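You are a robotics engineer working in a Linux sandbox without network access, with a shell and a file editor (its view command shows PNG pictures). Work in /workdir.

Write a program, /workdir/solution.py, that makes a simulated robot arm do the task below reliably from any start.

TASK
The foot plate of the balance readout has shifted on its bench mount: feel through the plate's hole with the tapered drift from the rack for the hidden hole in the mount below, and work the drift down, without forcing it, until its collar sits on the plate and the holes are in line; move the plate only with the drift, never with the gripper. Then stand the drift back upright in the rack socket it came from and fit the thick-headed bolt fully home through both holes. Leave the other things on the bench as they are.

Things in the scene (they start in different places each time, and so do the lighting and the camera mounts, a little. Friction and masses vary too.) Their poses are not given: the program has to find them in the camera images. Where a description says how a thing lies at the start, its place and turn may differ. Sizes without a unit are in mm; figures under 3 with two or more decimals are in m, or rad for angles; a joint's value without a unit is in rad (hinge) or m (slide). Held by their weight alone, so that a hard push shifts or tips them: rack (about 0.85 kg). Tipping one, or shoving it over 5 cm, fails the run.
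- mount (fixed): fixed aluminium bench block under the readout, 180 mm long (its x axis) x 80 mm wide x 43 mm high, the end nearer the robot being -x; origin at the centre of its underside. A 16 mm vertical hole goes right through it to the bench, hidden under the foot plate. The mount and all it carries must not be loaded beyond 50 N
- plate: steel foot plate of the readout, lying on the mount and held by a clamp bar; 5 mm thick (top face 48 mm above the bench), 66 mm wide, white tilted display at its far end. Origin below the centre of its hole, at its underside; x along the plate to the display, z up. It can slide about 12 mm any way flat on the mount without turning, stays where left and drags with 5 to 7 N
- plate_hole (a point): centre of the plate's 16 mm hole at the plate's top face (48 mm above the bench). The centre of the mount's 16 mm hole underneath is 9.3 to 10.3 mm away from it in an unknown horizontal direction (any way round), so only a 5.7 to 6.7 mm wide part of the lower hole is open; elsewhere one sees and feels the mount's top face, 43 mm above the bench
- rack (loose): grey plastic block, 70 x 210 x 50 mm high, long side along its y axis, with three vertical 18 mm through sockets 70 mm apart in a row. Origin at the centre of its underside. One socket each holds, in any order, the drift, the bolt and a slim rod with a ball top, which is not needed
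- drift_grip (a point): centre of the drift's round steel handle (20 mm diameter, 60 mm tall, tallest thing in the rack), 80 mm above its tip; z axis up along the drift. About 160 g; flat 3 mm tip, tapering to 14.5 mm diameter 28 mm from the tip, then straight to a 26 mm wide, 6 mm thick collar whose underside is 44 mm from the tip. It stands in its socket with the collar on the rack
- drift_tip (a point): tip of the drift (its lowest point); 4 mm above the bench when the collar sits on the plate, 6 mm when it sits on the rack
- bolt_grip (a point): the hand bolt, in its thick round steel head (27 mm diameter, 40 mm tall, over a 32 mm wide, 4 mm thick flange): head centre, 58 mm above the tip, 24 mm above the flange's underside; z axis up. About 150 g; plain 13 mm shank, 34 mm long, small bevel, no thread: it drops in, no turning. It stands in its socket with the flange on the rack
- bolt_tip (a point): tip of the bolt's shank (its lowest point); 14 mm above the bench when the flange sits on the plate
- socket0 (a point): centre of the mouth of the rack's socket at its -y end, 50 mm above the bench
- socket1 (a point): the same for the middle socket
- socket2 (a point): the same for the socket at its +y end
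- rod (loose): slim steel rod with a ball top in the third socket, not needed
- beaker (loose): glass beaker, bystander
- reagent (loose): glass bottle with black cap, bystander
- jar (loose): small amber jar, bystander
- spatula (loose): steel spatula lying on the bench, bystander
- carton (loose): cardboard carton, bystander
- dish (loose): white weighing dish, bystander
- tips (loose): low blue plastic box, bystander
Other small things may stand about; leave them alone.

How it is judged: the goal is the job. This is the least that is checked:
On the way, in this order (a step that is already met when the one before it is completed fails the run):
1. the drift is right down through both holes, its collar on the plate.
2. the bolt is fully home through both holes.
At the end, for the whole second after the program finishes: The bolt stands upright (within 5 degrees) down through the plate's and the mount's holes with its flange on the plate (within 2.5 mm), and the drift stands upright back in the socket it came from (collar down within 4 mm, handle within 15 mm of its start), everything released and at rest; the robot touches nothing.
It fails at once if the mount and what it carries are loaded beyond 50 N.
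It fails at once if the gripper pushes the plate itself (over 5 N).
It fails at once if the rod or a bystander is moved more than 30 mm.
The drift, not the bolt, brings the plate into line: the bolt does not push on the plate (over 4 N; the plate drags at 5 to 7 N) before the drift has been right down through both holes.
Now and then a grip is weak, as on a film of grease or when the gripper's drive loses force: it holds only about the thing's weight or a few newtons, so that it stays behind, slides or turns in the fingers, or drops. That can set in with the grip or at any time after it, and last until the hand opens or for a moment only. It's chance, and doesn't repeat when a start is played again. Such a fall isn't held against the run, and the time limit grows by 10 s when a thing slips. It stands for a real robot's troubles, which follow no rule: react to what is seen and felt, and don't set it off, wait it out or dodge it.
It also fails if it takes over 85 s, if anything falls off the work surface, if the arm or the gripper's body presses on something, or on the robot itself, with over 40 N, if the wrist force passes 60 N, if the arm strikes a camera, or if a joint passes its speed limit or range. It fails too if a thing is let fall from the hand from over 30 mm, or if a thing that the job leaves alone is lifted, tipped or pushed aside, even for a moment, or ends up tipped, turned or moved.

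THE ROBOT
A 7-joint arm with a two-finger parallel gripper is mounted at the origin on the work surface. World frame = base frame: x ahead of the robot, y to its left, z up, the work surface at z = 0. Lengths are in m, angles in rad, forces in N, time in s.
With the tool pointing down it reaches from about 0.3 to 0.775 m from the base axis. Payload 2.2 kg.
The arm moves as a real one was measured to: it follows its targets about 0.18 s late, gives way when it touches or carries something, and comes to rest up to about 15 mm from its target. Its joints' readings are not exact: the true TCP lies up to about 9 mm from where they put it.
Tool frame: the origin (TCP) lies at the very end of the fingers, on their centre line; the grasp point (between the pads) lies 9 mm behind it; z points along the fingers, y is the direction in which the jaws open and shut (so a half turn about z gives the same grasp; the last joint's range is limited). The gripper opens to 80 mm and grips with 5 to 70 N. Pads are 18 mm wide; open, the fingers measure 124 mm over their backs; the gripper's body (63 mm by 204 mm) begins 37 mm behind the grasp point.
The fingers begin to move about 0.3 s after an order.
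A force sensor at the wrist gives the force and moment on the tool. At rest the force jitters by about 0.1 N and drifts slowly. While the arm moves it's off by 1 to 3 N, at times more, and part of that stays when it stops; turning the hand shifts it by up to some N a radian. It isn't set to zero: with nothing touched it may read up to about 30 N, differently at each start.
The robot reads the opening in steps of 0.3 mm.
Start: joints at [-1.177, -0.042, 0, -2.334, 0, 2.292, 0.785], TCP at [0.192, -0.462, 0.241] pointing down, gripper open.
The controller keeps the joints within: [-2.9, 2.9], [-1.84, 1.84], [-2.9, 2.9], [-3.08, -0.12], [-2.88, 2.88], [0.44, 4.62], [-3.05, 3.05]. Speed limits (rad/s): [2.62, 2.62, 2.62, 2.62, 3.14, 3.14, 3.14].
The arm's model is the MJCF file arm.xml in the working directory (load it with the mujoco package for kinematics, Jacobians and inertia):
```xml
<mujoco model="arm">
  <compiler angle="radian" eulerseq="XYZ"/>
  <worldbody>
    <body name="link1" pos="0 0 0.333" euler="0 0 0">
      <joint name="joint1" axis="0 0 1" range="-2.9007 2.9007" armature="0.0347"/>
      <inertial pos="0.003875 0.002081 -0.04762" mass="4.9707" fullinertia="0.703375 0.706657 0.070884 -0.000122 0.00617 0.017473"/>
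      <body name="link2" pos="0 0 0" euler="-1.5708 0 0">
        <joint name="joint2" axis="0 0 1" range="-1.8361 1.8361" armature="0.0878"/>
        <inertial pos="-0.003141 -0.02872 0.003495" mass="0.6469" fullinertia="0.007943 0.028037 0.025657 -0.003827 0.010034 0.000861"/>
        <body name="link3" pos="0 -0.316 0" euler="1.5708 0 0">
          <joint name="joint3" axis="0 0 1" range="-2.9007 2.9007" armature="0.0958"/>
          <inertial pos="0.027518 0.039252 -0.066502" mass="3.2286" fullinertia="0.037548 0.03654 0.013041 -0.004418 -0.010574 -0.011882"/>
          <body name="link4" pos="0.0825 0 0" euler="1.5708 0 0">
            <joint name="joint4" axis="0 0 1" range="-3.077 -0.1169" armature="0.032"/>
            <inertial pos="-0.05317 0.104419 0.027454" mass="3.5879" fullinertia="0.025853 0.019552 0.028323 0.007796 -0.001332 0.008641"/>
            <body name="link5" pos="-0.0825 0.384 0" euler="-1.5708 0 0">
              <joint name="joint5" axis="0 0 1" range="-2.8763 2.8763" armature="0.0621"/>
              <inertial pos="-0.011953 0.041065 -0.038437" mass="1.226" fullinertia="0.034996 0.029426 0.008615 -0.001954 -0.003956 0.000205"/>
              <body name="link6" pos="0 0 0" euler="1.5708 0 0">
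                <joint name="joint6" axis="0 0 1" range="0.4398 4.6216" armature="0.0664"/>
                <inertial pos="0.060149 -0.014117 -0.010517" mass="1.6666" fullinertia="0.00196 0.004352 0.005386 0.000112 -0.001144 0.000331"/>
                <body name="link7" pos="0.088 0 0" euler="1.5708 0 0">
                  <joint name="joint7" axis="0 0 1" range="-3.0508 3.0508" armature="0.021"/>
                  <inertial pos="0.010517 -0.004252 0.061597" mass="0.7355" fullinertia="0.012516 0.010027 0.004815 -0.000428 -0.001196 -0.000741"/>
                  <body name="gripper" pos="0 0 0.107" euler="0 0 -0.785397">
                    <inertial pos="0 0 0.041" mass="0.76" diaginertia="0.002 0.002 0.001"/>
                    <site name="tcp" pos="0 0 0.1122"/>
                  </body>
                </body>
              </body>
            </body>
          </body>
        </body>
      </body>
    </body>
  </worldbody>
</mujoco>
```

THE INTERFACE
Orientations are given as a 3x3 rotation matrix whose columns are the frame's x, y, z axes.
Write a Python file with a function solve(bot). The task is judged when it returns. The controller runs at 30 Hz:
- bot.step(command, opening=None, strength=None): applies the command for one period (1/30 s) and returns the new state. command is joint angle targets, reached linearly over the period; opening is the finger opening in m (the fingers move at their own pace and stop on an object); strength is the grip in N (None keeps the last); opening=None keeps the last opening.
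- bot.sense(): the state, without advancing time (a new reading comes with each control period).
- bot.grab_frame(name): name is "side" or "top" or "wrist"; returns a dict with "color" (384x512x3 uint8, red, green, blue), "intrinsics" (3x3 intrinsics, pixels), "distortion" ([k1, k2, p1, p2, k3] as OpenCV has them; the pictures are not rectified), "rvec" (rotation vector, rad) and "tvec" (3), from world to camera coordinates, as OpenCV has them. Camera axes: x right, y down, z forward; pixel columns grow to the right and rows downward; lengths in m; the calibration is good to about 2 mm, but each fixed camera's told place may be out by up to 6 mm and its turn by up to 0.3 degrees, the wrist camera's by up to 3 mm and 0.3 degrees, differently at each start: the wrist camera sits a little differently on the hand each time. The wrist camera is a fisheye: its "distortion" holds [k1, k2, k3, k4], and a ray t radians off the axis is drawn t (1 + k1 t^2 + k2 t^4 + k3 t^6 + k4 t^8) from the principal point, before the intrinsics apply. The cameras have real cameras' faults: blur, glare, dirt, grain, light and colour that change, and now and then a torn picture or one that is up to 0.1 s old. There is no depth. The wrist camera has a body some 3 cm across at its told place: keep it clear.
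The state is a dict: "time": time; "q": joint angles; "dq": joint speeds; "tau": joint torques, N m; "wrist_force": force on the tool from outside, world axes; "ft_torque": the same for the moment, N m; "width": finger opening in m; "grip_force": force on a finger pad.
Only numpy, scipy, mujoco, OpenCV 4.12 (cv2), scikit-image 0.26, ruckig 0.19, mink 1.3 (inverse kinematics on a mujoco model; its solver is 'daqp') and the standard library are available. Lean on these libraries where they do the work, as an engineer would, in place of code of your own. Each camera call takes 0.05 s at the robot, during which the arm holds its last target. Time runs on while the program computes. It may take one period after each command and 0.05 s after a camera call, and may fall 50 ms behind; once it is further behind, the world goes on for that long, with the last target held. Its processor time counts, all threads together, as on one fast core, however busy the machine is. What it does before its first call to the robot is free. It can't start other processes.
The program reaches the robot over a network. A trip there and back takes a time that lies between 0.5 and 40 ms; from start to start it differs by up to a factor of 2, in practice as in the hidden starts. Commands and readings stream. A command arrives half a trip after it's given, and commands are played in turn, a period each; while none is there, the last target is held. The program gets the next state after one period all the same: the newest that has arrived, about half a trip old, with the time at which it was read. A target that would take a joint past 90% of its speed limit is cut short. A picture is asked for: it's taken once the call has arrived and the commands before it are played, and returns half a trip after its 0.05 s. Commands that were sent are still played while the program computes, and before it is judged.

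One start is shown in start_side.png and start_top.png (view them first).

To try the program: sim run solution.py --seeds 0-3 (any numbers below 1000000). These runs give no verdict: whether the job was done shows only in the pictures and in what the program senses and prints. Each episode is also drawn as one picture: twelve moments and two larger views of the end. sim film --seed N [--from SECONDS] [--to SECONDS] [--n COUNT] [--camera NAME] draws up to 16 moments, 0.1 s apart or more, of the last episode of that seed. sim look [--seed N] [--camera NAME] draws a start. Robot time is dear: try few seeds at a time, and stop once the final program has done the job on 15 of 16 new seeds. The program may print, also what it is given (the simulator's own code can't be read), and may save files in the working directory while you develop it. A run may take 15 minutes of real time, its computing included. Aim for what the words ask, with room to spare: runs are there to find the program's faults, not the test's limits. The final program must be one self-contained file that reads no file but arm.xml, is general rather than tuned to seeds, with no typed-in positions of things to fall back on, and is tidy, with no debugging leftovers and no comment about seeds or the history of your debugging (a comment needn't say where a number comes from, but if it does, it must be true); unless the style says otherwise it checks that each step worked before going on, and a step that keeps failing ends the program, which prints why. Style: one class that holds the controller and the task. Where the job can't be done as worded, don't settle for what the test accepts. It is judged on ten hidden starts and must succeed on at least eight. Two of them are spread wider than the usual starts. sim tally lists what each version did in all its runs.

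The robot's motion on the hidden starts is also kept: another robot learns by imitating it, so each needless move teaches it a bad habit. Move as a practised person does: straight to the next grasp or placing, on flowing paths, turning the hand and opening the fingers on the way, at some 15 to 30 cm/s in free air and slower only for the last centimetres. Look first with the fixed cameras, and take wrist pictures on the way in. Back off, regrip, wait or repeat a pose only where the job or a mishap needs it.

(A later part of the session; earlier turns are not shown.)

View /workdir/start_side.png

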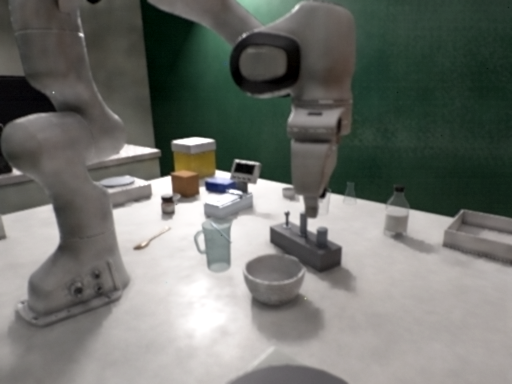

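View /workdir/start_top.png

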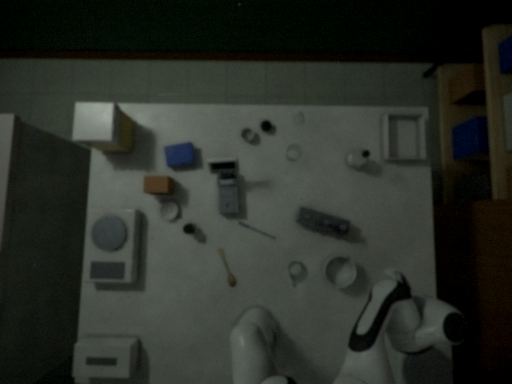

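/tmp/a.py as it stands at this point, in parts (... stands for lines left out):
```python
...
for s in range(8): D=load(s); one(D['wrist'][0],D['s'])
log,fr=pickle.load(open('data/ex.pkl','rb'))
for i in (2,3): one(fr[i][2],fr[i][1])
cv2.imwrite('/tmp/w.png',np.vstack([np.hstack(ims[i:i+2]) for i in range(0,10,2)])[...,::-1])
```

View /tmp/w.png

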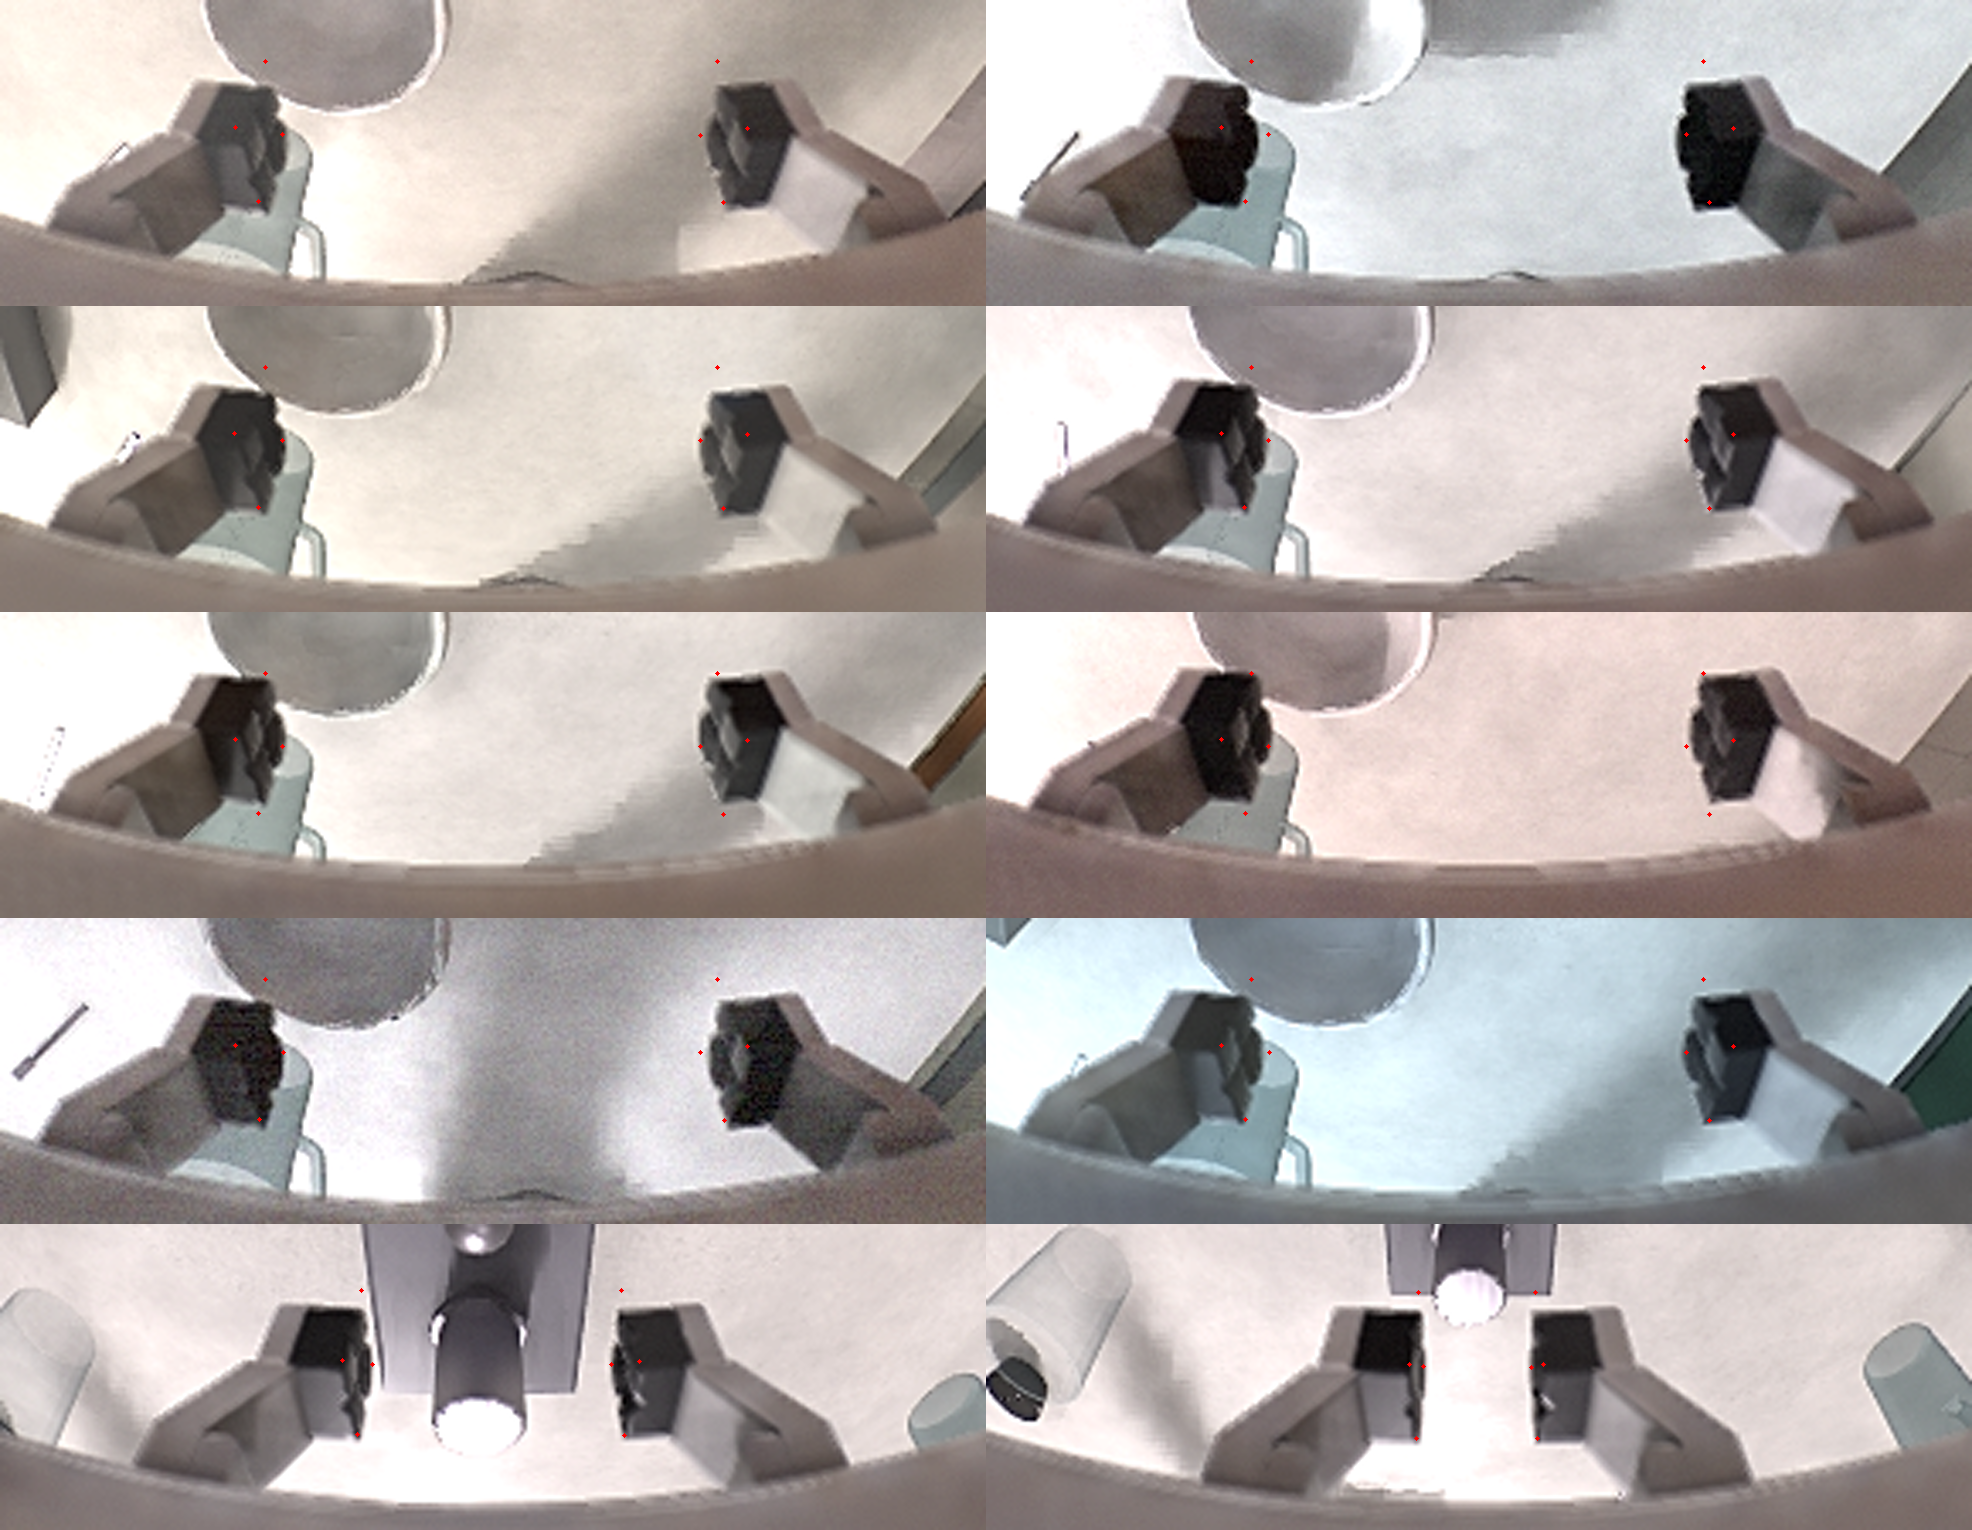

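```bash
cd /workdir; cat > solution.py <<'E'
"""Line up the readout's foot plate with the drift, put the drift back and fit the bolt.

Things are found by fitting their edges to the pictures: roughly in the top camera, then
finely in the wrist camera on the way in. Motion is a sum of overlapping minimum-jerk strokes,
followed with feed-forward of the arm's lag and joint friction. Holes are entered by feel.

Lengths are in m. The hand frame has its origin at the TCP, x towards the wrist camera and z up.
A pose is (x, y, z, angle); the angle is about z, except for a held tool, which turns about y.
"""
from collections import deque
from functools import partial
from itertools import permutations
from types import SimpleNamespace

import cv2
import mujoco
import numpy as np
from scipy.ndimage import maximum_filter
from scipy.stats import norm, qmc

# The arm's servo, as identified from its torque readings.
PERIOD = 1 / 30
DELAY = 0.063
JOINT_STIFFNESS = np.diag([40, 30, 50, 25, 35, 25, 10.0])
JOINT_DAMPING = np.diag([4, 6, 5, 5, 3, 2, 1.0])
FLANGE_STIFFNESS = np.repeat([400.0, 15.0], 3)
FLANGE_DAMPING = np.repeat([37.0, 2.0], 3)
FRICTION = np.array([0.82, 1.2, 0.9, 1.01, 0.5, 0.58, 0.51])
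TORQUE_BIAS = np.array([-0.5, -0.24, 0, 0.15, 0, -0.12, -0.07])
HAND_OVERWEIGHT = 2.3

# Joints 3 and 5 stay at zero; joints 1, 2 and 4 also make up for the wrist's tracking error.
MOVING = [0, 1, 3, 5, 6]
CARRYING = [0, 1, 3]
DEAD_BAND = np.array([0.3, 0.4, np.inf, 0.5, np.inf, 2.5, 8]) * 1e-3

UP = np.array([0.0, 0.0, 1.0])
FLANGE = 0.1122 * UP
PAD_HEIGHT = 0.009
PALM_HEIGHT = 0.046
GRIP_FORCE = 65

RACK_TOP = 0.050
SOCKET_PITCH = 0.070
PLATE_TOP = 0.048
PLATE_THICKNESS = 0.005
HOLE_RADIUS = 0.008
HOLE_OFFSET = 0.0098
BOTTLE_TOP = 0.15
DISPLAY_TOP = 0.172

# Tools, measured from the underside of the collar. Each part is (bottom, top, radius at each).
DRIFT = SimpleNamespace(
    name="drift", length=0.044, grip=0.036, top=0.066, width=0.020, weight=1.6,
    parts=[(-0.044, -0.016, 0.0015, 0.00725), (-0.016, 0, 0.00725, 0.00725),
           (0, 0.006, 0.013, 0.013), (0.006, 0.066, 0.010, 0.010)])
BOLT = SimpleNamespace(
    name="bolt", length=0.034, grip=0.032, top=0.044, width=0.027, weight=1.5,
    parts=[(-0.034, 0, 0.0065, 0.0065), (0, 0.004, 0.016, 0.016), (0.004, 0.044, 0.0135, 0.0135)])
ROD = SimpleNamespace(
    name="rod", top=0.042,
    parts=[(0, 0.003, 0.011, 0.011), (0.003, 0.029, 0.0035, 0.0035), (0.034, 0.036, 0.007, 0.007)])
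TOOLS = (DRIFT, BOLT, ROD)

DRAWS = np.vstack([np.zeros(4), norm.ppf(qmc.Halton(4, seed=0).random(6000))])
SHARP, SOFT = 0.8, 2.0
GOOD_FIT = 0.45


def about_z(angle):
    c, s = np.cos(angle), np.sin(angle)
    return np.array([[c, -s, 0], [s, c, 0], [0, 0, 1]])


def about_y(angle):
    c, s = np.cos(angle), np.sin(angle)
    return np.array([[c, 0, s], [0, 1, 0], [-s, 0, c]])


def heading(angle):
    return np.array([np.cos(angle), np.sin(angle), 0.0])


def spread(*sigmas):
    return np.diag(np.square(sigmas))


def ease(u):
    u = np.clip(u, 0, 1)
    return u ** 3 * (10 - 15 * u + 6 * u * u)


# Edge models. Each row is a point, its tangent, and 1 if the darker side is known to be the left.

def line(a, b, dark=0, step=0.006):
    a, span = np.array(a, float), np.subtract(b, a)
    length = np.linalg.norm(span)
    n = max(2, int(length / step))
    points = a + np.outer((np.arange(n) + 0.5) / n, span)
    return np.c_[points, np.tile(span / length, (n, 1)), np.full(n, dark)]


def polyline(corners, dark=0, step=0.006):
    return np.vstack([line(a, b, dark, step) for a, b in zip(corners, corners[1:])])


def ring(radius, z, n, dark=0):
    angle = np.arange(n) * 2 * np.pi / n
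    c, s = np.cos(angle), np.sin(angle)
    return np.c_[radius * c, radius * s, np.full(n, z), -s, c, np.zeros(n), np.full(n, dark)]


def rack_edges(eye):
    """The rack, from the centre of its top face."""
    corners = np.array([[1, -1, 0], [1, 1, 0], [-1, 1, 0], [-1, -1, 0], [1, -1, 0]]) * [0.035, 0.105, 0]
    edges, down = [], -RACK_TOP * UP
    for a, b in zip(corners, corners[1:]):
        side_seen = np.cross(b - a, UP) @ (eye - a) > 0
        edges.append(line(a, b, dark=not side_seen))
        if side_seen:
            edges += [line(a + down, b + down, 1, 0.01), line(a, a + down, 0, 0.01), line(b + down, b, 0, 0.01)]
    return np.vstack(edges)


def plate_edges(eye):
    """The plate and the display's screen, from the centre of the plate's hole."""
    rim = [(0.07, 0.033, 0), (-0.034, 0.033, 0), (-0.034, -0.033, 0), (0.07, -0.033, 0)]
    screen = [(0.1351, -0.0467, 0.0726), (0.16, -0.0467, 0.1095), (0.16, 0.0467, 0.1095), (0.1351, 0.0467, 0.0726)]
    return np.vstack([polyline(rim), polyline(screen + screen[:1], 1), ring(0.0089, 0, 40, 1)])


def pad_edges(width, eye):
    """The outlines of the black finger pads, in the hand frame."""
    y = width / 2 + 0.0004
    pad = np.array([(0.0083, y + 0.009, 0.018), (0.0083, y + 0.009, 0.002), (0.0083, y, 0.002),
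                    (-0.0083, y, 0.002), (-0.0083, y, 0.018), (-0.0083, y + 0.007, 0.018)])
    return np.vstack([polyline(pad[::-1], 1, 0.0015), polyline(pad * [1, -1, 1], 1, 0.0015)])


def behind_tool(tool, eye, points):
    """Which points the tool hides from an eye above it, all in the tool's frame."""
    levels = np.vstack([np.linspace((z0, r0), (z1, r1), 2 + int((z1 - z0) / 0.003)) for z0, z1, r0, r1 in tool.parts])
    rays = eye - points
    along = (levels[:, 0] - points[:, 2:]) / rays[:, 2:]
    radial = np.hypot(points[:, :1] + along * rays[:, :1], points[:, 1:2] + along * rays[:, 1:2])
    return np.any((along > 1e-3) & (radial < levels[:, 1] - 0.0003), axis=1)


def tool_edges(tool, eye, low=0.0, high=1.0, origin=0.0):
    """The tool's visible outline between two heights, from a point on its axis."""
    eye = eye + origin * UP
    bearing, distance = np.arctan2(eye[1], eye[0]), np.hypot(eye[0], eye[1])
    edges = []
    for z0, z1, r0, r1 in tool.parts:
        edges.append(ring(r1, z1, 24) if z1 > 0 else ring(r0, z0, 20 if z0 == -tool.length else 0))
        reach = (r0 + (r1 - r0) * (eye[2] - z0) / (z1 - z0)) / max(distance, 1e-6)
        if reach < 1:
            for side in (-1, 1):
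                out = heading(bearing + side * np.arccos(reach))
                edges.append(line(r0 * out + z0 * UP, r1 * out + z1 * UP, step=0.0025))
        if z0 == 0:
            edges.append(ring(r0, z0, 24))
    edges = np.vstack(edges)
    edges = edges[(edges[:, 2] >= low) & (edges[:, 2] <= high) & ~behind_tool(tool, eye, edges[:, :3])]
    edges[:, 2] -= origin
    return edges


class PlateFitter:
    """The arm's controller, its vision and the task."""

    def __init__(self, bot):
        self.bot = bot
        self.model = mujoco.MjModel.from_xml_path("arm.xml")
        self.data = mujoco.MjData(self.model)
        self.state = self.previous = bot.sense()
        self.q_ref = self.state["q"].copy()
        position, axes, _ = self.kinematics(self.q_ref)
        self.origin = np.r_[position, np.arctan2(axes[1, 0], axes[0, 0])]
        self.strokes = []
        self.sent = deque([(self.now, self.q_ref)], maxlen=10)
        self.drag = np.c_[TORQUE_BIAS, FRICTION]
        self.drag_cov = np.array([spread(0.3 * f, 0.05 * f) for f in FRICTION])
        self.urge = np.zeros(7)
        self.press = np.zeros(3)
        self.touching = False
        self.forces = deque([self.state["wrist_force"]], maxlen=8)
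        self.tips = deque(maxlen=7)
        self.force_zero = np.zeros(3)
        self.opening = self.state["width"]

        self.mount = None
        self.rack = self.plate = self.held = None
        self.bottles = []
        self.likeness = np.zeros((len(TOOLS), 3))
        self.lens_angles = np.radians(np.arange(0, 360, 5))
        self.lens_votes = np.zeros(len(self.lens_angles))

    # ---------------------------------------------------------------- controller

    @property
    def now(self):
        return self.state["time"]

    @property
    def force(self):
        return np.mean(list(self.forces)[-2:], axis=0) - self.force_zero

    @property
    def goal(self):
        """The hand pose in which the strokes will end."""
        return self.reference(self.now + 100)

    @property
    def tip_in_hand(self):
        if self.held is None:
            return np.zeros(3)
        tool, pose = self.held.tool, self.held.pose
        return pose[:3] - (tool.grip + tool.length) * about_y(pose[3]) @ UP

    @property
    def tip(self):
        return self.kinematics(self.state["q"], self.tip_in_hand)[0]

    def kinematics(self, q, point=np.zeros(3)):
        """Position and Jacobian of a point of the hand, and the hand's axes."""
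        self.data.qpos[:] = q
        mujoco.mj_kinematics(self.model, self.data)
        mujoco.mj_comPos(self.model, self.data)
        axes = self.data.site_xmat[0].reshape(3, 3) * [1, -1, -1]
        position = self.data.site_xpos[0] + axes @ point
        jacobian = np.zeros((6, 7))
        mujoco.mj_jac(self.model, self.data, jacobian[:3], jacobian[3:], position, self.model.site_bodyid[0])
        return position, axes, jacobian

    def joints_for(self, pose):
        q = self.q_ref.copy()
        for _ in range(3):
            position, axes, jacobian = self.kinematics(q)
            error = np.r_[pose[:3] - position, cv2.Rodrigues(about_z(pose[3]) @ axes.T)[0].ravel()]
            q[MOVING] += np.linalg.lstsq(jacobian[:, MOVING], error, rcond=None)[0]
        return q

    def reference(self, time):
        pose = self.origin.copy()
        for start, duration, shift, velocity in self.strokes:
            u = min((time - start) / duration, 1)
            pose += shift * ease(u) + velocity * duration * (u if u < 0 else u * (1 - u) ** 3 * (1 + 3 * u))
        return pose

    def stroke(self, shift, duration, wait=0.0):
        """Add a smooth displacement to the motion under way; returns the time at which it ends."""
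        start = self.now + PERIOD + DELAY + wait
        self.strokes.append((start, duration, np.r_[shift, 0][:4], np.zeros(4)))
        return start + duration

    def halt(self, duration=0.3):
        """Drop the rest of the motion and brake."""
        start = self.now + PERIOD + DELAY
        pose = self.reference(start)
        velocity = (pose - self.reference(start - 0.01)) / 0.01
        self.origin, self.strokes = pose, [(start, duration, velocity * duration / 2, velocity)]
        self.wait(duration)

    def wait(self, duration):
        end = self.now + duration
        while self.now < end:
            self.tick()

    def creep(self, velocity):
        """One period of slow motion under force control."""
        self.stroke(velocity * PERIOD, 4 * PERIOD)
        self.tick()

    def tick(self, lead=0.0):
        """Send the joint targets for which the servo gives the torque that the reference needs."""
        self.origin = self.origin + sum(s[2] for s in self.strokes if s[0] + s[1] <= self.now)
        self.strokes = [s for s in self.strokes if s[0] + s[1] > self.now]
        q, pose = self.state["q"], self.reference(self.now)
        self.q_ref = self.joints_for(pose)
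        before, target, after = (self.joints_for(self.reference(self.now + DELAY + lead + k * PERIOD))
                                 for k in range(3))
        speed = (after - before) / (2 * PERIOD)
        acceleration = (after - 2 * target + before) / PERIOD ** 2

        point = self.tip_in_hand
        tip, _, jacobian = self.kinematics(q, point)
        self.tips.append(tip)
        error = self.q_ref - q
        error[[2, 4]] = 0
        error[CARRYING] = np.linalg.solve(jacobian[:3, CARRYING], pose[:3] + about_z(pose[3]) @ point - tip)

        flange = self.kinematics(q, FLANGE)[2]
        stiffness = flange.T * FLANGE_STIFFNESS @ flange + JOINT_STIFFNESS
        damping = flange.T * FLANGE_DAMPING @ flange + JOINT_DAMPING
        inertia = np.zeros((7, 7))
        mujoco.mj_makeM(self.model, self.data)
        mujoco.mj_fullM(self.model, self.data, inertia)
        load = jacobian[2] * (HAND_OVERWEIGHT + (self.held.tool.weight if self.held else 0))
        if not self.touching and self.now > self.previous["time"]:
            self.learn_friction(stiffness, damping, inertia, load)

        self.urge += 0.6 * (np.clip((0.15 * speed + error) / DEAD_BAND, -1, 1) - self.urge)
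        friction = self.drag[:, 0] + 0.95 * self.drag[:, 1] * self.urge
        torque = inertia @ acceleration + damping @ speed + load + friction + self.press @ jacobian[:3]
        command = q + (target - self.q_ref) + 1.3 * error + np.linalg.solve(stiffness, torque)
        command = np.clip(command, self.model.jnt_range[:, 0] + 0.02, self.model.jnt_range[:, 1] - 0.02)

        self.previous, self.state = self.state, self.bot.step(command, self.opening, GRIP_FORCE)
        self.sent.extend([(self.now - PERIOD, self.sent[-1][1]), (self.now, command)])
        self.forces.append(self.state["wrist_force"])

    def learn_friction(self, stiffness, damping, inertia, load):
        """Kalman update of each joint's torque bias and friction from the torque it took."""
        new, old = self.state, self.previous
        dt = new["time"] - old["time"]
        times, commands = zip(*self.sent)
        command = np.array([np.interp(self.now - dt / 2 - DELAY, times, c) for c in np.transpose(commands)])
        speed = (new["q"] - old["q"]) / dt
        viscous, inertial = damping @ speed, inertia @ (new["dq"] - old["dq"]) / dt
        spent = stiffness @ (command - (new["q"] + old["q"]) / 2) - viscous - inertial - load
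        noise = (0.1 * FRICTION) ** 2 + (0.15 * viscous) ** 2 + (0.3 * inertial) ** 2
        for j in MOVING:
            cov, (bias, friction) = self.drag_cov[j], self.drag[j]
            cov += spread(0.08, 0.02) * [1 + 30 * np.abs(speed).max(), 1] * FRICTION[j] ** 2 * dt
            if min(new["dq"][j] * np.sign(speed[j]), old["dq"][j] * np.sign(speed[j]), abs(speed[j])) > 0.003:
                row = np.array([1, np.sign(speed[j])])
            elif abs(spent[j] - bias) > friction:
                row = np.array([1, np.sign(spent[j] - bias)])
            else:
                continue
            gain = cov @ row / (row @ cov @ row + noise[j])
            self.drag[j] += gain * (spent[j] - row @ self.drag[j])
            cov -= np.outer(gain, row @ cov)

    # ---------------------------------------------------------------- pictures and edge fitting

    def make_view(self, frame):
        axes = cv2.Rodrigues(np.asarray(frame["rvec"], float))[0].T
        grey = cv2.cvtColor(frame["color"], cv2.COLOR_RGB2GRAY).astype(np.float32)
        shade = np.log(grey + 0.1 * np.median(grey[100:280:4, 130:380:4]) + 1)
        slopes = {}
        for blur in (SHARP, SOFT):
            smooth = cv2.GaussianBlur(shade, (0, 0), blur) * max(0.8 * blur, 1) / 8
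            slopes[blur] = cv2.merge([cv2.Sobel(smooth, -1, 1, 0), cv2.Sobel(smooth, -1, 0, 1)])
        return SimpleNamespace(eye=-axes @ frame["tvec"], axes=axes, intrinsics=frame["intrinsics"],
                               distortion=np.asarray(frame["distortion"], float), shade=shade, slopes=slopes,
                               hand=None, turn=about_z)

    def wrist_view(self):
        """A wrist picture, with the camera's place corrected for its mounting error."""
        if self.strokes:
            self.tick(lead=0.025)
        state = self.state
        view = self.make_view(self.bot.grab_frame("wrist"))
        self.state = self.bot.sense()
        if self.mount is None:
            self.calibrate_mount(view, state)
        hand_axes = view.axes @ self.mount.axes.T
        view.eye = view.eye - hand_axes @ self.mount.error
        view.hand = view.eye - hand_axes @ self.mount.eye, hand_axes
        view.twist = self.kinematics(state["q"])[2] @ state["dq"]
        return view

    def in_hand_frame(self, view):
        return SimpleNamespace(**{**vars(view), "eye": self.mount.eye, "axes": self.mount.axes,
                                  "hand": None, "turn": about_y})

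    def calibrate_mount(self, view, state):
        """Find where the wrist camera really sits from where it sees the finger pads."""
        position, axes, _ = self.kinematics(state["q"])
        self.mount = SimpleNamespace(eye=(view.eye - position) @ axes, axes=axes.T @ view.axes, error=np.zeros(3))
        pose, _, score = self.fit(self.in_hand_frame(view), partial(pad_edges, state["width"]),
                                  np.zeros(4), spread(0.002, 0.002, 0.002, 0.002))
        if score > GOOD_FIT:
            self.mount.error = pose[:3]
            self.mount.eye = self.mount.eye - pose[:3]

    @staticmethod
    def project(view, points):
        local = ((points - view.eye) @ view.axes).reshape(-1, 1, 3)
        local[..., 2] = np.maximum(local[..., 2], 1e-3)
        if len(view.distortion) == 4:
            pixels = cv2.fisheye.distortPoints(local[..., :2] / local[..., 2:], view.intrinsics, view.distortion)
        else:
            pixels = cv2.projectPoints(local, np.zeros(3), np.zeros(3), view.intrinsics, view.distortion)[0]
        return pixels.reshape(points.shape[:-1] + (2,))

    def behind_hand(self, view, points):
        """Which world points the gripper or the held tool hides in a wrist picture."""
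        local, eye = (points - view.hand[0]) @ view.hand[1], self.mount.eye
        hidden = local[:, 2] > eye[2] - 0.01
        for z in (0, 0.012, 0.025, PALM_HEIGHT):
            along = (z - local[:, 2:]) / (eye[2] - local[:, 2:])
            x, y = (local + along * (eye - local))[:, :2].T
            outward = np.abs(y) - self.state["width"] / 2
            inside = x < 0.034 if z == PALM_HEIGHT else (np.abs(x) < 0.012) & (np.abs(outward - 0.011) < 0.013)
            hidden |= inside & (along[:, 0] > 0)
        if self.held:
            tool, pose = self.held.tool, self.held.pose
            seen = (np.vstack([eye, local]) - pose[:3]) @ about_y(pose[3]) + tool.grip * UP
            hidden |= behind_tool(tool, seen[0], seen[1:])
        return hidden

    def outline(self, view, model, pose):
        """The model's visible edge points in the picture: pixels, normals, pose Jacobian, polarity."""
        axes, step = view.turn(pose[3]), 1e-4
        edges = model((view.eye - pose[:3]) @ axes)
        if not len(edges):
            return np.zeros((0, 2)), np.zeros((0, 2)), np.zeros((0, 2, 4)), np.zeros(0, bool)
        points = edges[:, :3] @ axes.T + pose[:3]
        nudged = [points + step * e for e in np.eye(3)]
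        nudged += [edges[:, :3] @ view.turn(pose[3] + step).T + pose[:3], points + step * edges[:, 3:6] @ axes.T]
        pixels, *moved = self.project(view, np.array([points] + nudged))
        rates = (np.stack(moved, axis=-1) - pixels[..., None]) / step
        normals = rates[:, ::-1, 4] * [-1, 1] / (np.linalg.norm(rates[:, :, 4], axis=1, keepdims=True) + 1e-9)
        seen = np.all((pixels > 4) & (pixels < np.array(view.shade.shape[::-1]) - 5), axis=1)
        if view.hand is not None:
            seen &= ~self.behind_hand(view, points)
        return pixels[seen], normals[seen], rates[seen, :, :4], edges[seen, 6] > 0

    @staticmethod
    def contrast(view, blur, pixels, normals, dark):
        """Edge strength from 0 to 1, one row for each set of pixels."""
        slope = cv2.remap(view.slopes[blur], pixels.astype(np.float32).reshape(-1, len(normals), 2), None,
                          cv2.INTER_LINEAR)
        across = slope[..., 0] * normals[:, 0] + slope[..., 1] * normals[:, 1]
        across = np.where(dark, np.maximum(across, 0), np.abs(across))
        return across / (across + 0.04)

    def fit(self, view, model, prior, cov, draws=2000):
        """Fit a model's edges to a picture, by sampling and then least squares: pose, covariance, score."""
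        pose, information, scatter = prior.copy(), np.linalg.inv(cov), np.linalg.cholesky(cov)
        for blur, count in ((SOFT, draws), (SHARP, 500), (None, 0), (None, 0), (None, 0)):
            pixels, normals, rates, dark = self.outline(view, model, pose)
            if len(pixels) < 15:
                return prior, cov, 0.0
            rows = np.einsum("ni,nij->nj", normals, rates)
            if blur is None:
                offsets = np.arange(-2, 2.01, 0.25)
                profile = self.contrast(view, SHARP, pixels + offsets[:, None, None] * normals, normals, dark)
                peaks = profile[1:-1] * ((profile[1:-1] >= profile[2:]) & (profile[1:-1] > profile[:-2]))
                best = np.argmax(peaks / (1 + 0.5 * offsets[1:-1, None] ** 2), axis=0)
                residual = offsets[1:-1][best]
                weight = peaks[best, np.arange(len(best))] / (1 + (residual / 0.7) ** 2) ** 2
                total = information + rows.T * weight @ rows
                pose += np.linalg.solve(total, rows.T @ (weight * residual) - information @ (pose - prior))
            elif np.sum((rows @ scatter) ** 2) / len(rows) > blur ** 2:
                shifts, some = DRAWS[:count] @ scatter.T, slice(None, None, 1 + len(pixels) // 120)
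                tried = pixels[some] + (shifts @ rates[some].reshape(-1, 4).T).reshape(count, -1, 2)
                stray = pose + shifts - prior
                merit = self.contrast(view, blur, tried, normals[some], dark[some]).mean(axis=1)
                pose += shifts[np.argmax(merit - 0.004 * np.sum(stray @ information * stray, axis=1))]
                scatter = np.linalg.cholesky(np.linalg.inv(information + rows.T @ rows / len(rows)))
        return pose, np.linalg.inv(total), self.contrast(view, SHARP, pixels, normals, dark).mean()

    def track(self, thing, view):
        """Update a thing's pose from a wrist picture; returns where this picture shows it, or None."""
        hand = np.r_[view.hand[0], np.arctan2(view.hand[1][1, 0], view.hand[1][0, 0])]
        if thing.seen_from is not None:
            travel = np.linalg.norm((hand - thing.seen_from) * [1, 1, 1, 0.1])
            thing.cov = thing.cov + spread(0.02, 0.02, 0.006, 0.03) * travel ** 2
        thing.seen_from = hand
        sweep = np.r_[view.twist[:3] + np.cross(view.twist[3:], thing.pose[:3] - hand[:3]), view.twist[5]]
        loose = thing.cov + np.outer(sweep, sweep) * 0.035 ** 2 + spread(0.0003, 0.0003, 0.0005, 0.003)
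        pose, cov, score = self.fit(view, thing.edges, thing.pose, loose)
        if score < GOOD_FIT:
            thing.cov = thing.cov + spread(0.002, 0.002, 0.0005, 0.01)
            thing.fresh = False
            return None
        gain = thing.cov @ np.linalg.inv(loose)
        thing.pose = thing.pose + gain @ (pose - thing.pose)
        thing.cov = thing.cov - gain @ (loose - cov) @ gain.T
        thing.fresh = True
        return pose

    # ---------------------------------------------------------------- finding things

    def scan(self, view, picture, rate, yaws, count):
        """The best-rated places within reach, in overhead maps of the top picture: (rating, x, y, yaw)."""
        cell, half = 0.004, 140
        x, y = np.meshgrid(*[np.arange(-half, half + 1) * cell] * 2, indexing="ij")
        x = x + 0.5
        in_reach = (np.hypot(x, y) > 0.3) & (np.hypot(x, y) < 0.85) & (x > 0.2)
        maps, best, best_yaw = {}, np.full(x.shape, -np.inf), np.zeros(x.shape)

        def box(turned, turn, z, centre, size):
            if z not in maps:
                corners = np.array([[0, 0], [0, -1], [-1, -1], [-1, 0]]) % len(x)
                pixels = self.project(view, np.array([[x[i, j], y[i, j], z] for i, j in corners]))
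                warp = cv2.getPerspectiveTransform(pixels.astype(np.float32), corners[:, ::-1].astype(np.float32))
                maps[z] = cv2.warpPerspective(picture, warp, x.shape, borderMode=cv2.BORDER_REPLICATE)
            if z not in turned:
                turned[z] = cv2.warpAffine(maps[z], turn, x.shape, flags=cv2.INTER_LINEAR | cv2.WARP_INVERSE_MAP,
                                           borderMode=cv2.BORDER_REPLICATE)
            mean = cv2.blur(turned[z], tuple(round(s / cell) | 1 for s in size[::-1]))
            return np.roll(mean, [-round(c / cell) for c in centre], (0, 1))

        for yaw in yaws:
            turn = cv2.getRotationMatrix2D((half, half), np.degrees(yaw), 1)
            rating = cv2.warpAffine(rate(partial(box, {}, turn)), turn, x.shape)
            better = in_reach & (rating > best)
            best[better], best_yaw[better] = rating[better], yaw
        peaks = in_reach & (best == maximum_filter(best, 15))
        return sorted(zip(best[peaks], x[peaks], y[peaks], best_yaw[peaks]), reverse=True)[:count]

    @staticmethod
    def rate_rack(box):
        """An evenly dark oblong, lighter all round."""
        def border(margin):
            return np.array([box(0.04, (s * (0.036 + margin), y), (0.012, 0.06)) for s in (-1, 1) for y in (-0.07, 0, 0.07)]
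                            + [box(0.04, (0, s * (0.106 + margin)), (0.06, 0.012)) for s in (-1, 1)])
        inside, outside = border(-0.011), border(0.011)
        steps = np.concatenate([outside - inside, outside - inside.max(axis=0)])
        return np.mean(np.sign(steps) * np.sqrt(np.abs(steps)), axis=0) - inside.std(axis=0)

    @staticmethod
    def rate_screen(box):
        """A dark screen in a white frame."""
        frame = [box(0.139, (s * 0.02, 0), (0.004, 0.076)) for s in (-1, 1)]
        frame += [box(0.139, (0, s * 0.052), (0.02, 0.004)) for s in (-1, 1)]
        return np.min(frame, axis=0) - np.max([box(0.139, (0, y), (0.012, 0.028)) for y in (-0.028, 0, 0.028)], axis=0)

    @staticmethod
    def rate_cap(box):
        """A small dark disc."""
        around = [box(BOTTLE_TOP, 0.028 * heading(a)[:2], (0.012, 0.012)) for a in np.arange(8) * np.pi / 4]
        return np.min(around, axis=0) - box(BOTTLE_TOP, (0, 0), (0.02, 0.02))

    def survey(self):
        """Find the readout, the rack with its tools, and any bottle that could be in the hand's way."""
        frames = [self.bot.grab_frame("top") for _ in range(3)]
        colour = np.median([f["color"] for f in frames], axis=0).astype(np.float32)
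        top = self.make_view({**frames[0], "color": colour})
        wrist = self.wrist_view()
        colour = cv2.GaussianBlur(colour, (0, 0), 0.7)
        picture = np.log(np.max(colour / np.median(colour[130:280, 150:380], axis=(0, 1)), axis=2) + 0.05)
        yaws = np.radians(np.arange(-48, 49, 6))

        plates = []
        for rating, x, y, yaw in self.scan(top, picture, self.rate_screen, yaws, 2):
            swing = np.r_[-0.148 * heading(yaw + np.pi / 2), 1] * 0.07
            guess = np.r_[[x, y, PLATE_TOP] - 0.148 * heading(yaw), yaw]
            pose, _, score = self.fit(top, plate_edges, guess, spread(0.003, 0.003, 0.001, 0.01) + np.outer(swing, swing))
            plates.append((score + rating / 4, pose, spread(0.006, 0.006, 0.004, 0.02) + np.outer(swing, swing) / 3))
        _, pose, cov = max(plates, key=lambda p: p[0])
        self.plate = SimpleNamespace(pose=pose, cov=cov, edges=plate_edges, seen_from=None, fresh=False)

        racks = []
        for _, x, y, yaw in self.scan(top, picture, self.rate_rack, yaws, 4):
            if np.linalg.norm([x, y] - (pose[:3] + 0.07 * heading(pose[3]))[:2]) > 0.1:
                guess, cov = np.array([x, y, RACK_TOP, yaw]), spread(0.011, 0.011, 0.003, 0.06)
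                near, _, score = self.fit(wrist, rack_edges, guess, cov, draws=6000)
                racks.append((score + self.fit(top, rack_edges, near, spread(0.005, 0.005, 0.002, 0.02))[2], near))
        score, pose = max(racks, key=lambda r: r[0], default=(0, None))
        if score < 2 * GOOD_FIT:
            return False
        self.rack = SimpleNamespace(pose=pose, cov=spread(0.004, 0.004, 0.004, 0.02), edges=rack_edges,
                                    seen_from=None, fresh=False)
        self.identify(wrist, pose)

        for rating, x, y, _ in self.scan(top, picture, self.rate_cap, [0.0], 6):
            on_rack = np.all(np.abs(([x, y, 0] - pose[:3]) @ about_z(pose[3]))[:2] < [0.045, 0.115])
            if rating > 0.25 and not on_rack:
                self.bottles.append(np.array([x, y]))
        self.state = self.previous = self.bot.sense()
        return True

    @staticmethod
    def socket_at(rack_pose, index):
        return rack_pose[:3] + (index - 1) * SOCKET_PITCH * heading(rack_pose[3] + np.pi / 2)

    def identify(self, view, rack_pose):
        """Add up how well each tool's outline matches what stands in each socket."""
        for socket in range(3):
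            pose, scores = np.r_[self.socket_at(rack_pose, socket), 0], []
            for tool in TOOLS:
                pixels, normals, rates, dark = self.outline(view, partial(tool_edges, tool), pose)
                if len(pixels) > 15:
                    shifted = pixels + np.einsum("nij,kj->kni", rates, DRAWS[:40] * [0.001, 0.001, 0.001, 0])
                    scores.append(self.contrast(view, SHARP, shifted, normals, dark).mean(axis=1).max())
            if len(scores) == len(TOOLS):
                self.likeness[:, socket] += scores

    def socket_of(self, tool):
        order = max(permutations(range(3)), key=lambda sockets: self.likeness[range(3), sockets].sum())
        return self.socket_at(self.rack.pose, order[TOOLS.index(tool)])

    def vote_for_lens(self, view, plate_pose):
        """Rate each way the lower hole could lie by how dark its open part would be."""
        centre = plate_pose[:3] - PLATE_THICKNESS * UP
        slant = (view.eye - centre)[:2] / (view.eye - centre)[2]
        grid = np.mgrid[-7:7.1:0.5, -7:7.1:0.5].reshape(2, -1).T / 1000
        grid = grid[np.maximum(np.linalg.norm(grid, axis=1),
                               np.linalg.norm(grid + PLATE_THICKNESS * slant, axis=1)) < HOLE_RADIUS - 0.0007]
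        points = centre + np.c_[grid, np.zeros(len(grid))]
        if np.linalg.norm(slant) > 0.6 or self.behind_hand(view, points).any():
            return
        shade = cv2.remap(view.shade, self.project(view, points)[None].astype(np.float32), None, cv2.INTER_CUBIC)[0]
        lower = HOLE_OFFSET * np.c_[np.cos(self.lens_angles), np.sin(self.lens_angles)]
        lens = np.clip(0.5 + (HOLE_RADIUS - np.linalg.norm(grid - lower[:, None], axis=2)) / 0.002, 0, 1)
        lens -= lens.mean(axis=1, keepdims=True)
        darkness = -lens @ shade / np.linalg.norm(lens, axis=1) / np.sqrt(len(grid))
        self.lens_votes += darkness / (1 + (np.linalg.norm(slant) / 0.2) ** 2)

    @property
    def lens_angle(self):
        return self.lens_angles[np.argmax(self.lens_votes)]

    def check_grip(self, view=None):
        """Whether the tool is still held as it should be; a picture updates its pose in the hand."""
        tool = self.held.tool
        if self.state["width"] < tool.width - 0.003:
            return False
        if view is None:
            return True
        view, held = self.in_hand_frame(view), self.held
        model = partial(tool_edges, tool, low=-1, high=tool.grip - held.pose[2] - 0.002, origin=tool.grip)
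        loose = held.cov + spread(0.0002, 0.0002, 0.0003, 0.003)
        pose, cov, score = self.fit(view, model, held.pose, loose)
        moved, moved_cov, moved_score = self.fit(view, model, held.pose, spread(0.001, 0.0003, 0.007, 0.05))
        if moved_score > max(score + 0.08, GOOD_FIT):
            held.pose, held.cov = moved, moved_cov
        elif score > 0.3:
            gain = held.cov @ np.linalg.inv(loose)
            held.pose = held.pose + gain @ (pose - held.pose)
            held.cov = held.cov - gain @ (loose - cov) @ gain.T + spread(0.0001, 0.0001, 0.0001, 0.001)
        return held.pose[2] > PAD_HEIGHT - 0.004 and abs(held.pose[3]) < 0.07

    # ---------------------------------------------------------------- moving in free air

    def clearances(self, poses, skip=None):
        """For each pose, part of the hand and obstacle: the gap in plan, and the TCP height that clears it."""
        obstacles = [(xy, 0.033, BOTTLE_TOP) for xy in self.bottles]
        for y in (-0.035, 0, 0.035):
            obstacles.append(((self.plate.pose[:3] + about_z(self.plate.pose[3]) @ [0.15, y, 0])[:2], 0.036, DISPLAY_TOP))
        for tool in TOOLS:
            if tool is not skip and not (self.held and tool is self.held.tool):
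                obstacles.append((self.socket_of(tool)[:2], 0.014, self.rack.pose[2] + tool.top))
        hand = [(0, 0.012, 0.045, 0.0), (0, 0.0315, 0.102, PALM_HEIGHT), (0.065, 0.032, 0.018, 0.07)]
        if self.held:
            hand.append((0, 0.016, 0.016, self.tip_in_hand[2]))
        c, s, gaps, heights = np.cos(poses[:, 3]), np.sin(poses[:, 3]), [], []
        for centre, radius, top in obstacles:
            dx, dy = (centre - poses[:, :2]).T
            for middle, half_x, half_y, bottom in hand:
                gaps.append(np.hypot(np.maximum(np.abs(c * dx + s * dy - middle) - half_x, 0),
                                     np.maximum(np.abs(c * dy - s * dx) - half_y, 0)) - radius)
                heights.append(top - bottom + 0.012)
        return np.transpose(gaps), np.array(heights)

    def free_yaw(self, tool, seat, preferred):
        """The hand's turn nearest to the preferred one that keeps it clear with the tool at its seat."""
        yaws = preferred + np.radians(np.arange(-120, 61, 5))
        yaws = yaws[np.pi / 4 + np.arctan2(seat[1], seat[0]) - yaws > -2.85]
        height = seat[2] + tool.grip - PAD_HEIGHT
        gaps, heights = self.clearances(np.c_[np.tile([*seat[:2], height], (len(yaws), 1)), yaws], skip=tool)
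        room = np.min(gaps[:, heights > height], axis=1, initial=1)
        return yaws[np.argmin(np.abs(yaws - preferred) + 100 * np.maximum(0.024 - room, 0))]

    def plan_flight(self, end):
        """Lay overlapping strokes up, across and down to a pose; returns the time of arrival."""
        def duration(distance):
            return max(abs(distance) / 0.17, np.sqrt(8 * abs(distance)), 0.3)

        start, u = self.goal, np.linspace(0, 1, 80)
        shift = (end - start) * [1, 1, 0, 1]
        length = np.linalg.norm(shift[:2])
        across = max(duration(length), abs(shift[3]) / 1.15)
        gaps, heights = self.clearances(start + np.outer(ease(u), shift))
        deck = max(self.rack.pose[2], self.plate.pose[2]) - self.tip_in_hand[2]
        floor = np.max(np.where(gaps < 0.01, heights, 0), axis=1, initial=deck + 0.006)
        away = np.minimum(ease(u), 1 - ease(u)) * length
        floor = np.maximum(floor, np.where(away > 0.08, deck + 0.045, 0))
        floor[away < 0.002] = 0
        cruise = max(floor.max() + 0.006, start[2], end[2])

        def time_to_clear(height):
            rise = max(cruise - height, 1e-6)
            needed = np.interp((floor - height) / rise, ease(u), u) * duration(rise)
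            return rise, np.where(floor > height, needed, -np.inf)

        rise, needed = time_to_clear(start[2])
        set_off = max(np.max(needed - u * across), 0)
        fall, needed = time_to_clear(end[2])
        arrive = set_off + max(np.max(needed + u * across), across + 0.15)
        falling = max(duration(fall), min(0.6 * across, arrive - set_off - across + 0.5))
        arrive = max(arrive + 0.5 * (falling - duration(fall)), falling)
        self.stroke(rise * UP, duration(rise))
        self.stroke(shift, across, set_off)
        return self.stroke(-fall * UP, falling, arrive - falling)

    def fly(self, aim, thing, study=None):
        """Go to the pose aim(), correcting it from wrist pictures of a thing; False if the held tool slips."""
        arrival, last_look, home = self.plan_flight(aim()), self.now, self.goal
        self.touching, thing.fresh = False, False
        while self.now < arrival - 0.15 or not thing.fresh:
            if self.now > arrival + 2:
                raise RuntimeError("the wrist camera cannot find the place to go to")
            self.tick()
            if self.held and not self.check_grip():
                return False
            near = np.linalg.norm((self.reference(self.now) - home) * [1, 1, 0, 0.15]) < 0.15
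            if self.now - last_look < (0.2 if near else 0.45) or not (near or self.held):
                continue
            view, last_look = self.wrist_view(), self.now
            if self.held and not self.check_grip(view):
                return False
            if near:
                pose = self.track(thing, view)
                if pose is not None and study:
                    study(view, pose)
                change = aim() - self.goal
                if np.linalg.norm(change[:2]) > 0.04:
                    self.halt()
                    arrival, home = self.plan_flight(aim()), self.goal
                else:
                    self.stroke(change, np.clip(arrival - self.now, 0.35, 0.7))
        return True

    def hand_pose(self, tip, yaw):
        return np.r_[tip - about_z(yaw) @ self.tip_in_hand, yaw]

    # ---------------------------------------------------------------- working by feel

    def give_way(self, wanted=np.zeros(3)):
        """A sideways velocity that yields to the sideways force."""
        side = (self.force + wanted) * [1, 1, 0]
        size = np.linalg.norm(side)
        return side / max(size, 1e-6) * np.clip(0.003 * (size - 0.8), 0, 0.012)

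    def bear_down(self, speed, limit):
        """A downward velocity that fades as the upward force nears a limit."""
        return -speed * np.clip(2 * (1 - self.force[2] / limit), -1, 1) * UP

    def stalled(self, force):
        return self.force[2] > force and self.tips[0][2] - self.tips[-1][2] < 0.0003

    def let_up(self, shift=np.zeros(3)):
        """Stop pushing: bring the reference back to where the tool is."""
        self.press = np.zeros(3)
        self.stroke(self.hand_pose(self.tip + shift, self.goal[3]) - self.goal, 0.25)

    def feel_around(self, path, speed=0.009):
        """Slide the tip lightly along a path until it drops; False if it never does."""
        level, here = self.tip[2], self.hand_pose(path[0], self.goal[3])
        self.stroke((here - self.goal) * [1, 1, 0, 0], 0.45)
        reached = np.r_[0, np.cumsum(np.linalg.norm(np.diff(path, axis=0), axis=1))]
        start, last = self.now + 0.45, path[0]
        while (self.now - start) * speed < reached[-1]:
            point = np.array([np.interp((self.now - start) * speed, reached, p) for p in path.T])
            self.creep((point - last) / PERIOD + self.bear_down(0.006, 3.0)
                       + (self.give_way() if np.linalg.norm(self.force[:2]) > 3.5 else 0))
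            last = point
            if self.tip[2] < level - 0.0018:
                self.let_up(-0.002 * UP)
                return True
        return False

    def enter(self, mouth, depth, search):
        """Lower the tip a given depth into a hole, feeling along search(depth reached) where it lands."""
        deadline = self.now + 20
        while (reached := mouth[2] - self.tip[2]) < depth:
            if reached < -0.004 and not self.touching:
                self.force_zero = np.mean(self.forces, axis=0)
            else:
                self.touching = True
            self.creep(self.bear_down(0.016, 5.0) + self.touching * self.give_way())
            if self.now > deadline or self.stalled(3.0) and not self.feel_around(search(reached)):
                return False
        return True

    def spiral(self, centre, radius):
        angle = np.linspace(0, 2 * np.pi * radius / 0.002, 120)
        return centre + np.array([heading(a) * radius * a / angle[-1] for a in angle])

    def sink(self, mouth, speed, limit, steer=None):
        """Lower the entered tool until its collar sits on the mouth; False if it sticks before that."""
        length, deadline = self.held.tool.length, self.now + 8
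        while not self.stalled(0.75 * limit):
            left = length - (mouth[2] - self.tip[2])
            if self.now > deadline or left < -0.012:
                return False
            down = self.bear_down(np.interp(left, [0.003, 0.015], [0.012, speed]), limit)
            self.press[2] += 0.4 * (-np.clip(0.7 * self.force[2], 0, 0.6 * limit) - self.press[2])
            self.creep(down + (steer(length - left, -down[2]) if steer else self.give_way()))
        self.check_grip(self.wrist_view())
        return mouth[2] - self.tip[2] > length - 0.003

    def draw_out(self, height=0.014):
        """Start the held tool up out of its hole without dragging on it."""
        end = self.stroke(height * UP, 0.6, wait=0.1)
        while self.now < end - 0.3:
            self.creep(self.give_way())

    def set_fingers(self, opening):
        """Move the fingers and wait until they have opened, or shut on something."""
        self.opening, deadline, widths = opening, self.now + 1.5, deque(maxlen=3)
        while self.now < deadline:
            self.tick()
            widths.append(self.state["width"])
            if opening > 0 and widths[-1] > opening - 0.008:
                break
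            if opening == 0 and self.state["grip_force"] > 0.5 * GRIP_FORCE and np.ptp(widths) < 0.0004:
                break

    def release(self):
        self.let_up()
        self.set_fingers(self.held.tool.width + 0.022)
        self.held, self.touching = None, False

    # ---------------------------------------------------------------- the task

    def pick(self, tool, yaw):
        """Take a tool by its handle where it stands in the rack."""
        def aim():
            seat = self.socket_of(tool)
            return np.r_[seat + (tool.grip - PAD_HEIGHT) * UP, self.free_yaw(tool, seat, yaw)]

        self.opening = tool.width + 0.022
        self.fly(aim, self.rack, self.identify if tool is DRIFT else None)
        self.touching = True
        self.set_fingers(0)
        if abs(self.state["width"] - tool.width) > 0.003:
            raise RuntimeError(f"the fingers did not shut on the {tool.name}")
        position, axes, _ = self.kinematics(self.state["q"])
        x, _, z = (self.socket_of(tool) + tool.grip * UP - position) @ axes
        self.held = SimpleNamespace(tool=tool, pose=np.array([x, 0, z, 0]), cov=spread(0.0007, 0.0005, 0.0007, 0.008))
        self.let_up()

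    def line_up_plate(self, yaw):
        """Feel the drift through both holes and work it down to its collar."""
        def aim():
            return self.hand_pose(self.plate.pose[:3] + 0.0043 * heading(self.lens_angle) + 0.011 * UP, yaw)

        def search(reached):
            if reached < PLATE_THICKNESS / 2:
                return self.spiral(hole, 0.006)
            return hole + np.array([0.006 * heading(self.lens_angle + a) for a in np.linspace(0, 3 * np.pi, 60)])

        def bearing():
            return heading(np.arctan2(*(self.tip - hole)[1::-1]))

        def steer(depth, descent):
            if depth < 0.033:
                return 0.2 * descent * bearing() * (depth > 0.01) + self.give_way()
            self.press[:2] += 0.25 * (8 * bearing()[:2] - self.press[:2])
            return self.give_way(8.5 * bearing())

        if not self.fly(aim, self.plate, self.vote_for_lens):
            raise RuntimeError("slip")
        hole = self.plate.pose[:3].copy()
        if not (self.enter(hole, 0.008, search) and self.sink(hole, 0.018, 18, steer)):
            raise RuntimeError("drift stuck")
        self.plate.pose[:3] = self.tip - 0.00075 * bearing() + DRIFT.length * UP
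        self.plate.cov = self.plate.cov + spread(0.001, 0.001, 0, 0)
        self.let_up(-0.00075 * bearing())
        self.draw_out()

    def stand(self, mouth, thing, yaw):
        """Carry the held tool to a hole, lower it to its collar and let go."""
        if not self.fly(lambda: self.hand_pose(mouth() + 0.010 * UP, yaw), thing):
            raise RuntimeError("slip")
        hole = mouth()
        if not (self.enter(hole, 0.007, lambda reached: self.spiral(hole, 0.005)) and self.sink(hole, 0.05, 8)):
            raise RuntimeError("stuck")
        self.release()

    def run(self):
        if not any(self.survey() for _ in range(3)):
            raise RuntimeError("the rack cannot be found")
        way = self.plate.pose[:3] - self.socket_of(DRIFT)
        yaw = self.free_yaw(BOLT, self.plate.pose[:3], np.arctan2(way[1], way[0]))
        self.pick(DRIFT, yaw)
        rack_yaw = self.goal[3]
        self.line_up_plate(yaw)
        self.stand(partial(self.socket_of, DRIFT), self.rack, rack_yaw)
        self.pick(BOLT, yaw)
        self.stand(lambda: self.plate.pose[:3].copy(), self.plate, yaw)
        self.stroke(0.06 * UP, 0.8)
        self.wait(0.9)


def solve(bot):
    try:
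        PlateFitter(bot).run()
    except RuntimeError as reason:
        print(f"Stopped: {reason}.")
E
cat > dev/off.py <<'E'
"""offline: survey on saved starts"""
import sys,time,glob; sys.path[:0]=['/workdir','/workdir/dev']
from common import *
import solution as S
class Fake:
    def __init__(s,D): s.D=D; s.i=0
    def sense(s): return s.D['s']
    def grab_frame(s,n): s.i+=1; return s.D[n][s.i%len(s.D[n])]
def overlay(c,f,v,items,k=3,size=(200,200),P0=None):
    uv=np.vstack([c.outline(v,m,x)[0] for m,x in items]); im=f['color'].astype(float)
    cc=np.round(uv.mean(0) if P0 is None else c.project(v,np.array([P0]))[0]) if len(uv) else np.array([256.,192]); im=cv2.getRectSubPix(f['color'],size,tuple(cc-.5)).astype(float)
    im=cv2.resize(np.clip(im/np.percentile(im,90)*220,0,255).astype(np.uint8),None,fx=k,fy=k,interpolation=cv2.INTER_CUBIC)
    for p in (uv-cc+np.array(size)/2+.5)*k-.5: cv2.circle(im,tuple((p*16).astype(int)),13,(255,0,0),-1,cv2.LINE_AA,4)
    return im
def sheet(ims,n,fn='/tmp/w.png'):
    ims=ims+[ims[0]*0]*(-len(ims)%n); cv2.imwrite(fn,np.vstack([np.hstack(ims[i:i+n]) for i in range(0,len(ims),n)])[...,::-1])
if __name__=='__main__':
    ims=[];E=[]
    for s in range(12):
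        D=load(s); c=S.PlateFitter(Fake(D)); t=time.process_time(); ok=c.survey(); t=time.process_time()-t
        sc=sorted([c.likeness[range(3),p].sum() for p in S.permutations(range(3))]); E.append(c.mount.error)
        print(s,ok,round(t,2),c.rack.pose,c.plate.pose,c.mount.error*1e3,round(sc[-1]-sc[-2],2),np.round(c.bottles,2).tolist())
        v=c.wrist_view(); f=D['wrist'][0]; tv=c.make_view(D['top'][0])
        ims.append(np.hstack([overlay(c,D['top'][0],tv,[(S.plate_edges,c.plate.pose)],4,(50,90)),overlay(c,f,v,[(S.rack_edges,c.rack.pose)]+[(S.partial(S.tool_edges,t),np.r_[c.socket_of(t),0]) for t in S.TOOLS],3,(90,120)),
          overlay(c,f,c.in_hand_frame(v),[(S.partial(S.pad_edges,.0804),np.zeros(4))],6,(30,60),[0,.043,.008])]))
    print(np.mean(E,0),np.std(E,0)); sheet(ims,3)
E
python dev/off.py
```

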